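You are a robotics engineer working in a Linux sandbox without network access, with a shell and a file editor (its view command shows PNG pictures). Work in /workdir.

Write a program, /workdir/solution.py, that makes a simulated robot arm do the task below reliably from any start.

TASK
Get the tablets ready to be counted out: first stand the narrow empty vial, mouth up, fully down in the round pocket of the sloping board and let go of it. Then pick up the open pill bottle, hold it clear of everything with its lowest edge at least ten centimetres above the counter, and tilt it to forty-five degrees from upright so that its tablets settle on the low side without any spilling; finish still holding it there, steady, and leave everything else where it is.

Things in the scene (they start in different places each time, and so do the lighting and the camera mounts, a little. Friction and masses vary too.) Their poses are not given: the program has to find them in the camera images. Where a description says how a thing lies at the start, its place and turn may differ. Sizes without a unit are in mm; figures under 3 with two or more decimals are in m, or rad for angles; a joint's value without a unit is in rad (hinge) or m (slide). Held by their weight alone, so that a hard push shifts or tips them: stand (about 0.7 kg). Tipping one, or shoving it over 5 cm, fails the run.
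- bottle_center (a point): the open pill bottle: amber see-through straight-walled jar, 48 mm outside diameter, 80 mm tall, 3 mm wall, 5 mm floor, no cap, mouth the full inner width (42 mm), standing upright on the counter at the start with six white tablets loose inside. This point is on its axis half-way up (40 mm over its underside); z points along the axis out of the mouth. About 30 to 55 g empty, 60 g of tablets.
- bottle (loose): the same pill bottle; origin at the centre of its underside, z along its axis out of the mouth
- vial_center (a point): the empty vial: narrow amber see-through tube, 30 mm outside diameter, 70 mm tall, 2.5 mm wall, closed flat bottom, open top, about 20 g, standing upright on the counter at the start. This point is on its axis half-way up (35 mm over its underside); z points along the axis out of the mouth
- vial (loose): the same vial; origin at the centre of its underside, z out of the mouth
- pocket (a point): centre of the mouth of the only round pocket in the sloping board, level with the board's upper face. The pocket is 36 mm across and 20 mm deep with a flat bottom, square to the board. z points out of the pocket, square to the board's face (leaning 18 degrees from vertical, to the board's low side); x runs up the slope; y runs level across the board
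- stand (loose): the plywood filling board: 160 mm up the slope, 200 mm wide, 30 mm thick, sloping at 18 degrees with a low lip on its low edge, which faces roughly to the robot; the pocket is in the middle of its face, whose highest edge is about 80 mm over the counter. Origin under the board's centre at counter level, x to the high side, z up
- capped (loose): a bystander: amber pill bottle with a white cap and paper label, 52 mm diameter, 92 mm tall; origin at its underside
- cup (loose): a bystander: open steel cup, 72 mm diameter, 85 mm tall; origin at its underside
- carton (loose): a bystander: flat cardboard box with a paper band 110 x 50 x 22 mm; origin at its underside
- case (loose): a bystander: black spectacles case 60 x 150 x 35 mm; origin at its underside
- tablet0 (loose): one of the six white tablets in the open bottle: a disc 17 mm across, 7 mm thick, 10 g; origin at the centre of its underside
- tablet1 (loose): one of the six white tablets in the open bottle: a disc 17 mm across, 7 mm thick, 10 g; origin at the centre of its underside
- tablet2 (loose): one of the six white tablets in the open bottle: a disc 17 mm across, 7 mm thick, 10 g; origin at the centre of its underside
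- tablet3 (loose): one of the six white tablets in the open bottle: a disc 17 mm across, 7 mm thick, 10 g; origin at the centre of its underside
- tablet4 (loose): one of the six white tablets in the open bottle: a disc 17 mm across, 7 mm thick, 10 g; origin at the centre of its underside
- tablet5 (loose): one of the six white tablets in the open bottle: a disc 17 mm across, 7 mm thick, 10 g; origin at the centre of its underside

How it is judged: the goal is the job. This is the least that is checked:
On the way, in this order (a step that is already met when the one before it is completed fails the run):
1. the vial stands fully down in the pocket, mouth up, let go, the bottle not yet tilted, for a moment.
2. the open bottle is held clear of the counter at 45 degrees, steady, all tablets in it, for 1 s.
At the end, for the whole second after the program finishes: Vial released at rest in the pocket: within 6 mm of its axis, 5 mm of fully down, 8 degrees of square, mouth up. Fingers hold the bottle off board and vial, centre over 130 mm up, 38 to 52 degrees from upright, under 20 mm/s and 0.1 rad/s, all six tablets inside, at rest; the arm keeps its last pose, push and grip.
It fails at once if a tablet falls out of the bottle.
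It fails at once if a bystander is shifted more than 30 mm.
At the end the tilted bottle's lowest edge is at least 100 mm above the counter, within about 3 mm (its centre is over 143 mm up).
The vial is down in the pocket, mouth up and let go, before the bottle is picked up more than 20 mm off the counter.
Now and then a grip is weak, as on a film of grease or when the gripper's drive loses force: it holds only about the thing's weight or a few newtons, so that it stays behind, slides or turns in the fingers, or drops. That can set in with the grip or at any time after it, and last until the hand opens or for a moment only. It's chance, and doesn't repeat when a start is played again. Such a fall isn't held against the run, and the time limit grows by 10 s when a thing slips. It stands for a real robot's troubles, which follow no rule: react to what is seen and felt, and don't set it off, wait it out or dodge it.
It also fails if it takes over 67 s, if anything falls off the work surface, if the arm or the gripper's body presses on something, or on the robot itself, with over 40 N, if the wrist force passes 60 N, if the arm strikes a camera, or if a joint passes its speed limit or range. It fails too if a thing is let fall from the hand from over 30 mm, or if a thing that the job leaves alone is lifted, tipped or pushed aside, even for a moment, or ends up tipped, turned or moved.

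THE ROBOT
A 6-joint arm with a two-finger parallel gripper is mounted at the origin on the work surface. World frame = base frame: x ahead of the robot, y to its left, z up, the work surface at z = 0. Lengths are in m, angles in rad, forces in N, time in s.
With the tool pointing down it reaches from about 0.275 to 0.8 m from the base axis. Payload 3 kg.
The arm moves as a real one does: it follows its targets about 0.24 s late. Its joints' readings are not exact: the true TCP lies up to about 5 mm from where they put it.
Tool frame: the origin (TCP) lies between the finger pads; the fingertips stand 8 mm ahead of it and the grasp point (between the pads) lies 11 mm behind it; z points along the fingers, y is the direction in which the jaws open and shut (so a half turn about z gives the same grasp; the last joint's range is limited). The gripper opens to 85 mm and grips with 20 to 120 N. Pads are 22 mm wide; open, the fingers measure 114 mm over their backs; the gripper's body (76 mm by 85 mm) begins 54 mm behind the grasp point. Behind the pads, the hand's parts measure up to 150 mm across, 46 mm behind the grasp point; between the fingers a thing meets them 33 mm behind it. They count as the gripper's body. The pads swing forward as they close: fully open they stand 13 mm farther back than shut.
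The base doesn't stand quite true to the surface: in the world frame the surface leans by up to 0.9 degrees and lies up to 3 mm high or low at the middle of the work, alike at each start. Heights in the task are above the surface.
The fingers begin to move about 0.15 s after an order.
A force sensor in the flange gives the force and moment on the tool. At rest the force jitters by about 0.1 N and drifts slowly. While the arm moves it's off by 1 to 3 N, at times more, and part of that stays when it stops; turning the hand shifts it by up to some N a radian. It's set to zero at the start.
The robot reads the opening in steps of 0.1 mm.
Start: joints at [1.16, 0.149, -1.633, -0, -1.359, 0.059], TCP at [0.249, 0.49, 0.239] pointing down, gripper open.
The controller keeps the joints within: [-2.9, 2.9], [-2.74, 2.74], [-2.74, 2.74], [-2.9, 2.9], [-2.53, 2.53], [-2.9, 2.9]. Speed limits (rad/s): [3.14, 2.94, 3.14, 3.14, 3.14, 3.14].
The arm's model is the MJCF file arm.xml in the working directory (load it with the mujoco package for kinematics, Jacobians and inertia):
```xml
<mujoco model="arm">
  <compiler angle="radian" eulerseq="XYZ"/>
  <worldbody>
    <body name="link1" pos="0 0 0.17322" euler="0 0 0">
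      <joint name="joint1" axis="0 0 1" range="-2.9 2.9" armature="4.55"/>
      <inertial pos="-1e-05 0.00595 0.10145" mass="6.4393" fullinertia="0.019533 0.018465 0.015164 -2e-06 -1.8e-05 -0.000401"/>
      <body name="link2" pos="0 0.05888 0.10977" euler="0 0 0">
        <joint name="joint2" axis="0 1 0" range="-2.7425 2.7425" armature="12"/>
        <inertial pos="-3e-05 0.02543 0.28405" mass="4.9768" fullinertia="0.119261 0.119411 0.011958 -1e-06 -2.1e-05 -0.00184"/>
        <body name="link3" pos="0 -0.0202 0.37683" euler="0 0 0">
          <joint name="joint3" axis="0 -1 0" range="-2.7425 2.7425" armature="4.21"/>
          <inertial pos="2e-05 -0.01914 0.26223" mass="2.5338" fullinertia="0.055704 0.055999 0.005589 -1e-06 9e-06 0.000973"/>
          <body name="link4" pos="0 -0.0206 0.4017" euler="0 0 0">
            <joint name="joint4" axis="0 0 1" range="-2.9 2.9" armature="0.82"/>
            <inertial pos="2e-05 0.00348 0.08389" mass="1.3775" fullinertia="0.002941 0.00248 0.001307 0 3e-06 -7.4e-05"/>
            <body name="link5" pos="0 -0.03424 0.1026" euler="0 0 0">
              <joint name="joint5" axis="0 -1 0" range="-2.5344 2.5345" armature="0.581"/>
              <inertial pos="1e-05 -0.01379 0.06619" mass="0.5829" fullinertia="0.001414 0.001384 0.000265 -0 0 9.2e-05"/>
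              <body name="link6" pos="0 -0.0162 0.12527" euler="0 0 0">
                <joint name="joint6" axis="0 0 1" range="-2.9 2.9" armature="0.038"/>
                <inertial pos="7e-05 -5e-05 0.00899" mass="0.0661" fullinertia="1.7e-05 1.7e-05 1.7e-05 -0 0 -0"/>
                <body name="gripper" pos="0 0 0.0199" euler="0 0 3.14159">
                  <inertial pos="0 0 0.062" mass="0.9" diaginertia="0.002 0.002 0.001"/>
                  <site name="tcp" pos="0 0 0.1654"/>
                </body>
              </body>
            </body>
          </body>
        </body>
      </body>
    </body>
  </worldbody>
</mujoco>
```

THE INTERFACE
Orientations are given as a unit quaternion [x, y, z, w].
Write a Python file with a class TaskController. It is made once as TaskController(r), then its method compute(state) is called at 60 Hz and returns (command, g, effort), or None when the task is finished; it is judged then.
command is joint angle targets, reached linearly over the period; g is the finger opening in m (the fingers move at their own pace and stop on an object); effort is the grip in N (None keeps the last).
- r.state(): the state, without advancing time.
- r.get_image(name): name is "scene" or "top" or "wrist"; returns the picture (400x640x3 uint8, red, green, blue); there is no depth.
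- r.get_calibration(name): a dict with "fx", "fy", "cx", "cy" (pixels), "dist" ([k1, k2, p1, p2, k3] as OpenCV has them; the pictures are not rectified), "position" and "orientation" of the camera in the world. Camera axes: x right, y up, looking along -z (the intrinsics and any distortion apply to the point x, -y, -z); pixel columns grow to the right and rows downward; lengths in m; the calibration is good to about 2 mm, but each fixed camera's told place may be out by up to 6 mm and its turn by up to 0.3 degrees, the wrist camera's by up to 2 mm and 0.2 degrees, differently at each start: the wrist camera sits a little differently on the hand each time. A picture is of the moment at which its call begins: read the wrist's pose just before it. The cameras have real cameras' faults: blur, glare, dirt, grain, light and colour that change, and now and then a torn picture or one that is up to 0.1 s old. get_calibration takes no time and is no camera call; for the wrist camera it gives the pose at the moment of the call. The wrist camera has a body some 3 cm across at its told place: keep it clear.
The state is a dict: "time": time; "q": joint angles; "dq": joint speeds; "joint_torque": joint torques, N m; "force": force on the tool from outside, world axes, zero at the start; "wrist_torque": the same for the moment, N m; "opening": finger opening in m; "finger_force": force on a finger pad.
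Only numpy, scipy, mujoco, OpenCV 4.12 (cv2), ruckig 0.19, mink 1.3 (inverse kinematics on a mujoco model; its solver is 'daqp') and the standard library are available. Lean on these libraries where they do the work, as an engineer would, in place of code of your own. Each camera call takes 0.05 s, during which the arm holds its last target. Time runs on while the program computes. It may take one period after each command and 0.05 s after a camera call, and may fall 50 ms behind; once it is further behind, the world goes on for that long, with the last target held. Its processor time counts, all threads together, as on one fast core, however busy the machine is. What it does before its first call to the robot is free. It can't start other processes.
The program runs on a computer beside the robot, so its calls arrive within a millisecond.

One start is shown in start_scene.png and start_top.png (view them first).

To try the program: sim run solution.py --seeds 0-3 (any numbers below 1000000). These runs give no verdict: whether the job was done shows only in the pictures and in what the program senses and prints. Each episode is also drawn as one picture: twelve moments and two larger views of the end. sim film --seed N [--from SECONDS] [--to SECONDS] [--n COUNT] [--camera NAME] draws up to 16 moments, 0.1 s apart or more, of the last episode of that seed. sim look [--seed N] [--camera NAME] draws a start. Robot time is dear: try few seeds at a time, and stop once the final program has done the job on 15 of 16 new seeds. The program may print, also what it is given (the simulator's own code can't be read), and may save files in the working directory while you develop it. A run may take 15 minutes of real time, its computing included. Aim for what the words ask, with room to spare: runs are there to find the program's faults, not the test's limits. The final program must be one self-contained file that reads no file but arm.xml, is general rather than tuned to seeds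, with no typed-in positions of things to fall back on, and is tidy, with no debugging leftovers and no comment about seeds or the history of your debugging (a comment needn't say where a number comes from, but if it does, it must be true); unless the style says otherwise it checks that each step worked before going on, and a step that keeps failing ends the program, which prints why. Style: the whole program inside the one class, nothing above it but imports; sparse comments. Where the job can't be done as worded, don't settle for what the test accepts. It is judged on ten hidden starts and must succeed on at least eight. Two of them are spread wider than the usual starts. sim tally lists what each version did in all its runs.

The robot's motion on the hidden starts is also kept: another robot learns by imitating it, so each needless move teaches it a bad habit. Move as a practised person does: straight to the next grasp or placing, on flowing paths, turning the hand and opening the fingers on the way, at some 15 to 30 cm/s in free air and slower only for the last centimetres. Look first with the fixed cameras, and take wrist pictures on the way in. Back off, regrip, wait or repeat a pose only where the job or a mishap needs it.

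View /workdir/start_scene.png

View /workdir/start_top.png

```bash
cd /workdir; ls -la; sim --help; nproc; python -V; sim run --help; sim look --help; sim film --help
```

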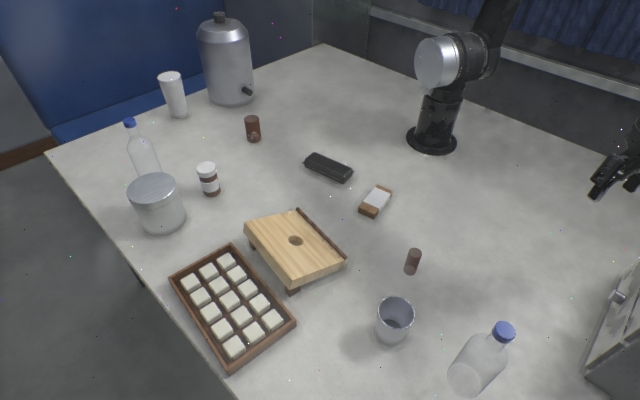

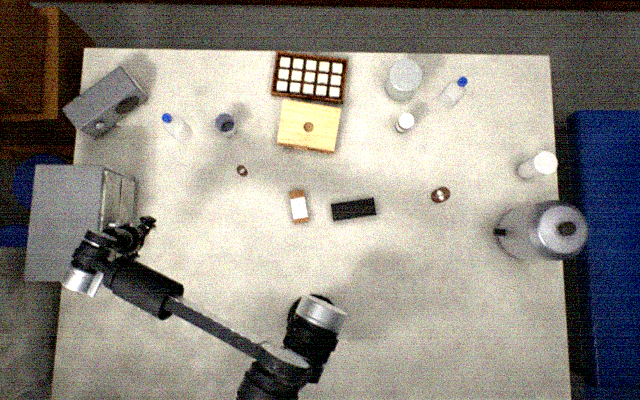

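```text
total 880
drwxr-xr-x  3 agent agent   4096 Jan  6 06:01 .
drwxr-xr-x 23 root  root    4096 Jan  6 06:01 ..
-rw-r--r--  1 agent agent   2088 Jan  1  1970 arm.xml
drwxr-xr-x  2 agent agent   4096 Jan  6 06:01 pics
-rw-r--r--  1 agent agent 285694 Jan  1  1970 start_scene.png
-rw-r--r--  1 agent agent 595098 Jan  1  1970 start_top.png
usage: sim [-h] {run,look,film,tally} ...

positional arguments:
  {run,look,film,tally}

options:
  -h, --help            show this help message and exit
4
Python 3.13.15
usage: sim run [-h] [--seeds SEEDS] [--film] program

positional arguments:
  program

options:
  -h, --help     show this help message and exit
  --seeds SEEDS
  --film
usage: sim look [-h] [--seed SEED] [--camera CAMERA]

options:
  -h, --help       show this help message and exit
  --seed SEED
  --camera CAMERA
usage: sim film [-h] [--seed SEED] [--from START] [--to STOP] [--n N]
                [--camera CAMERA]

options:
  -h, --help       show this help message and exit
  --seed SEED
  --from START
  --to STOP
  --n N
  --camera CAMERA
```

```bash
cd /workdir; for s in 1 2 3; do sim look --seed $s; done; sim look --seed 1 --camera wrist; ls pics; sim tally
```

```text
picture: /workdir/pics/look_1.png
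picture: /workdir/pics/look_2.png
picture: /workdir/pics/look_3.png
picture: /workdir/pics/look_4.png
look_1.png
look_2.png
look_3.png
look_4.png
no runs yet
```

View /workdir/pics/look_1.png

View /workdir/pics/look_2.png

View /workdir/pics/look_3.png

View /workdir/pics/look_4.png

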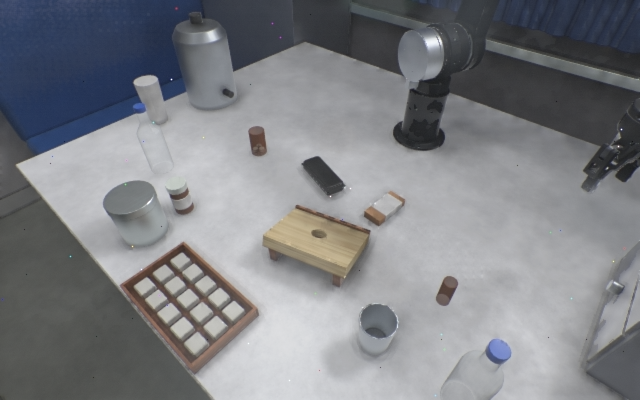

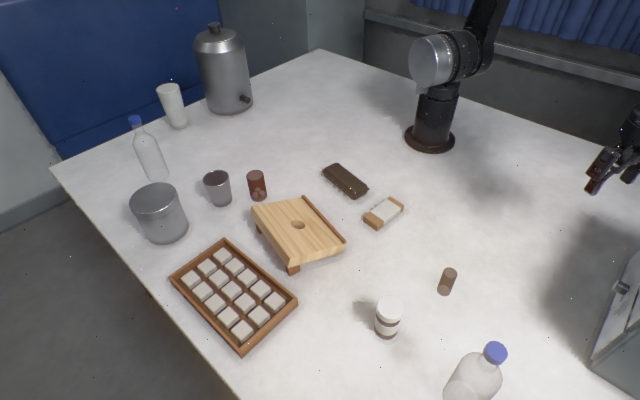

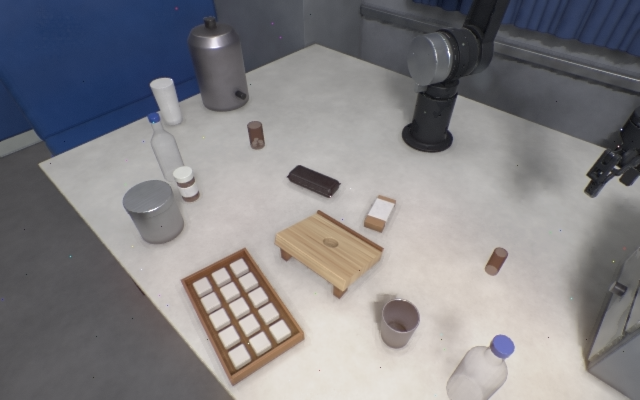

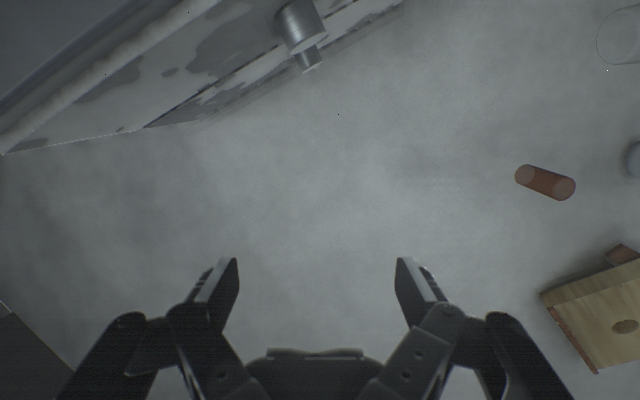

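```bash
cd /workdir; mkdir -p data dev; cat > dev/cap.py <<'E'
import numpy as np, pickle, os, time
class TaskController:
    def __init__(s, r): s.r=r
    def compute(s, st):
        d={'state':st,'f':[]}
        for k in range(2):
            for n in ('top','scene','wrist'):
                c=s.r.get_calibration(n); d['f'].append((n,c,s.r.get_image(n)))
        n=len([f for f in os.listdir('/workdir/data') if f.startswith('cap')])
        name='/workdir/data/cap_%d.pkl'%int(d['f'][0][2].sum())
        pickle.dump(d,open(name,'wb')); print(name)
        for n,c,_ in d['f'][:3]: print(n,c)
        print(st)
        return None
E
time sim run dev/cap.py --seeds 0-1; ls data pics
```

```text
seed 0: ran (1.6 s)
  peaks (forces smoothed over 0.04 s; joint_speed as a share of its limit): {'wrist_N': 0.03, 'joint_speed': 0.0}
  printed:
    /workdir/data/cap_95462044.pkl
    top {'fx': 489.59, 'fy': 489.59, 'cx': 316.41, 'cy': 177.19, 'dist': array([0., 0., 0., 0., 0.]), 'position': array([ 0.1978446 , -0.04046611,  1.65503392]), 'orientation': array([-0.07001354,  0.06153354,  0.70700174, -0.70104228])}
    scene {'fx': 363.0833333333333, 'fy': 362.6333333333334, 'cx': 323.55, 'cy': 200.54166666666666, 'dist': array([-0.05472,  0.05893, -0.00073,  0.0007 , -0.01938]), 'position': array([0.97123771, 0.43655402, 0.73394526]), 'orientation': array([0.1555443 , 0.34168191, 0.85179639, 0.36537974])}
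    wrist {'fx': 278.11111111111114, 'fy': 282.05555555555554, 'cx': 319.5, 'cy': 199.5, 'dist': array([-0.0428, -0.001 ,  0.    ,  0.    ,  0.    ]), 'position': array([0.28850074, 0.56561421, 0.37290763]), 'orientation': array([-0.16255629,  0.03918758, -0.22898031,  0.95896183])}
    {'time': 0.0, 'q': array([ 1.15989579e+00,  1.49610968e-01, -1.63353554e+00,  8.15226550e-05,
           -1.35949860e+00,  5.88905759e-02]), 'dq': array([ 6.82091946e-04, -3.32589909e-04, -8.64254453e-04, -2.99921547e-04,
           -1.57003456e-03,  3.32560600e-05]), 'joint_torque': array([ 1.92251499e-02, -3.50572574e+01,  2.01090764e+01, -7.00965292e-01,
           -1.07396202e-02,  2.73389490e-03]), 'force': array([0., 0., 0.]), 'wrist_torque': array([-7.76215774e-05, -1.09216039e-03,  6.60659179e-04]), 'finger_force': 0.0, 'opening': 0.08540999999999999}
seed 1: ran (1.6 s)
  peaks (forces smoothed over 0.04 s; joint_speed as a share of its limit): {'wrist_N': 0.03, 'joint_speed': 0.0}
  printed:
    /workdir/data/cap_86355429.pkl
    top {'fx': 489.59, 'fy': 489.59, 'cx': 316.41, 'cy': 177.19, 'dist': array([0., 0., 0., 0., 0.]), 'position': array([ 0.18026374, -0.03017374,  1.67616963]), 'orientation': array([-0.07379965,  0.06162625,  0.71140666, -0.69617267])}
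    scene {'fx': 363.0833333333333, 'fy': 362.6333333333334, 'cx': 323.55, 'cy': 200.54166666666666, 'dist': array([-0.05472,  0.05893, -0.00073,  0.0007 , -0.01938]), 'position': array([0.97416774, 0.41565166, 0.69529986]), 'orientation': array([0.16316135, 0.34306379, 0.84301279, 0.38080841])}
    wrist {'fx': 278.11111111111114, 'fy': 282.05555555555554, 'cx': 319.5, 'cy': 199.5, 'dist': array([-0.0428, -0.001 ,  0.    ,  0.    ,  0.    ]), 'position': array([0.28850012, 0.56561445, 0.3729061 ]), 'orientation': array([-0.16255629,  0.03918758, -0.22898031,  0.95896183])}
    {'time': 0.0, 'q': array([ 1.15990020e+00,  1.49615012e-01, -1.63354169e+00,  7.71302541e-05,
           -1.35949735e+00,  5.89022479e-02]), 'dq': array([-4.32865181e-05,  1.78751319e-04, -7.09543732e-04,  9.29882923e-05,
            4.48467280e-04,  9.48517101e-04]), 'joint_torque': array([ 2.07065285e-02, -3.50662153e+01,  2.01124574e+01, -6.99950801e-01,
           -3.19084458e-03,  6.36286732e-03]), 'force': array([0., 0., 0.]), 'wrist_torque': array([0.01265876, 0.00843869, 0.00476996]), 'finger_force': 0.0, 'opening': 0.08540999999999999}
2 run
data:
cap_86355429.pkl
cap_95462044.pkl

pics:
look_1.png
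look_2.png
look_3.png
look_4.png

real	0m12.802s
user	0m0.053s
sys	0m0.011s
```

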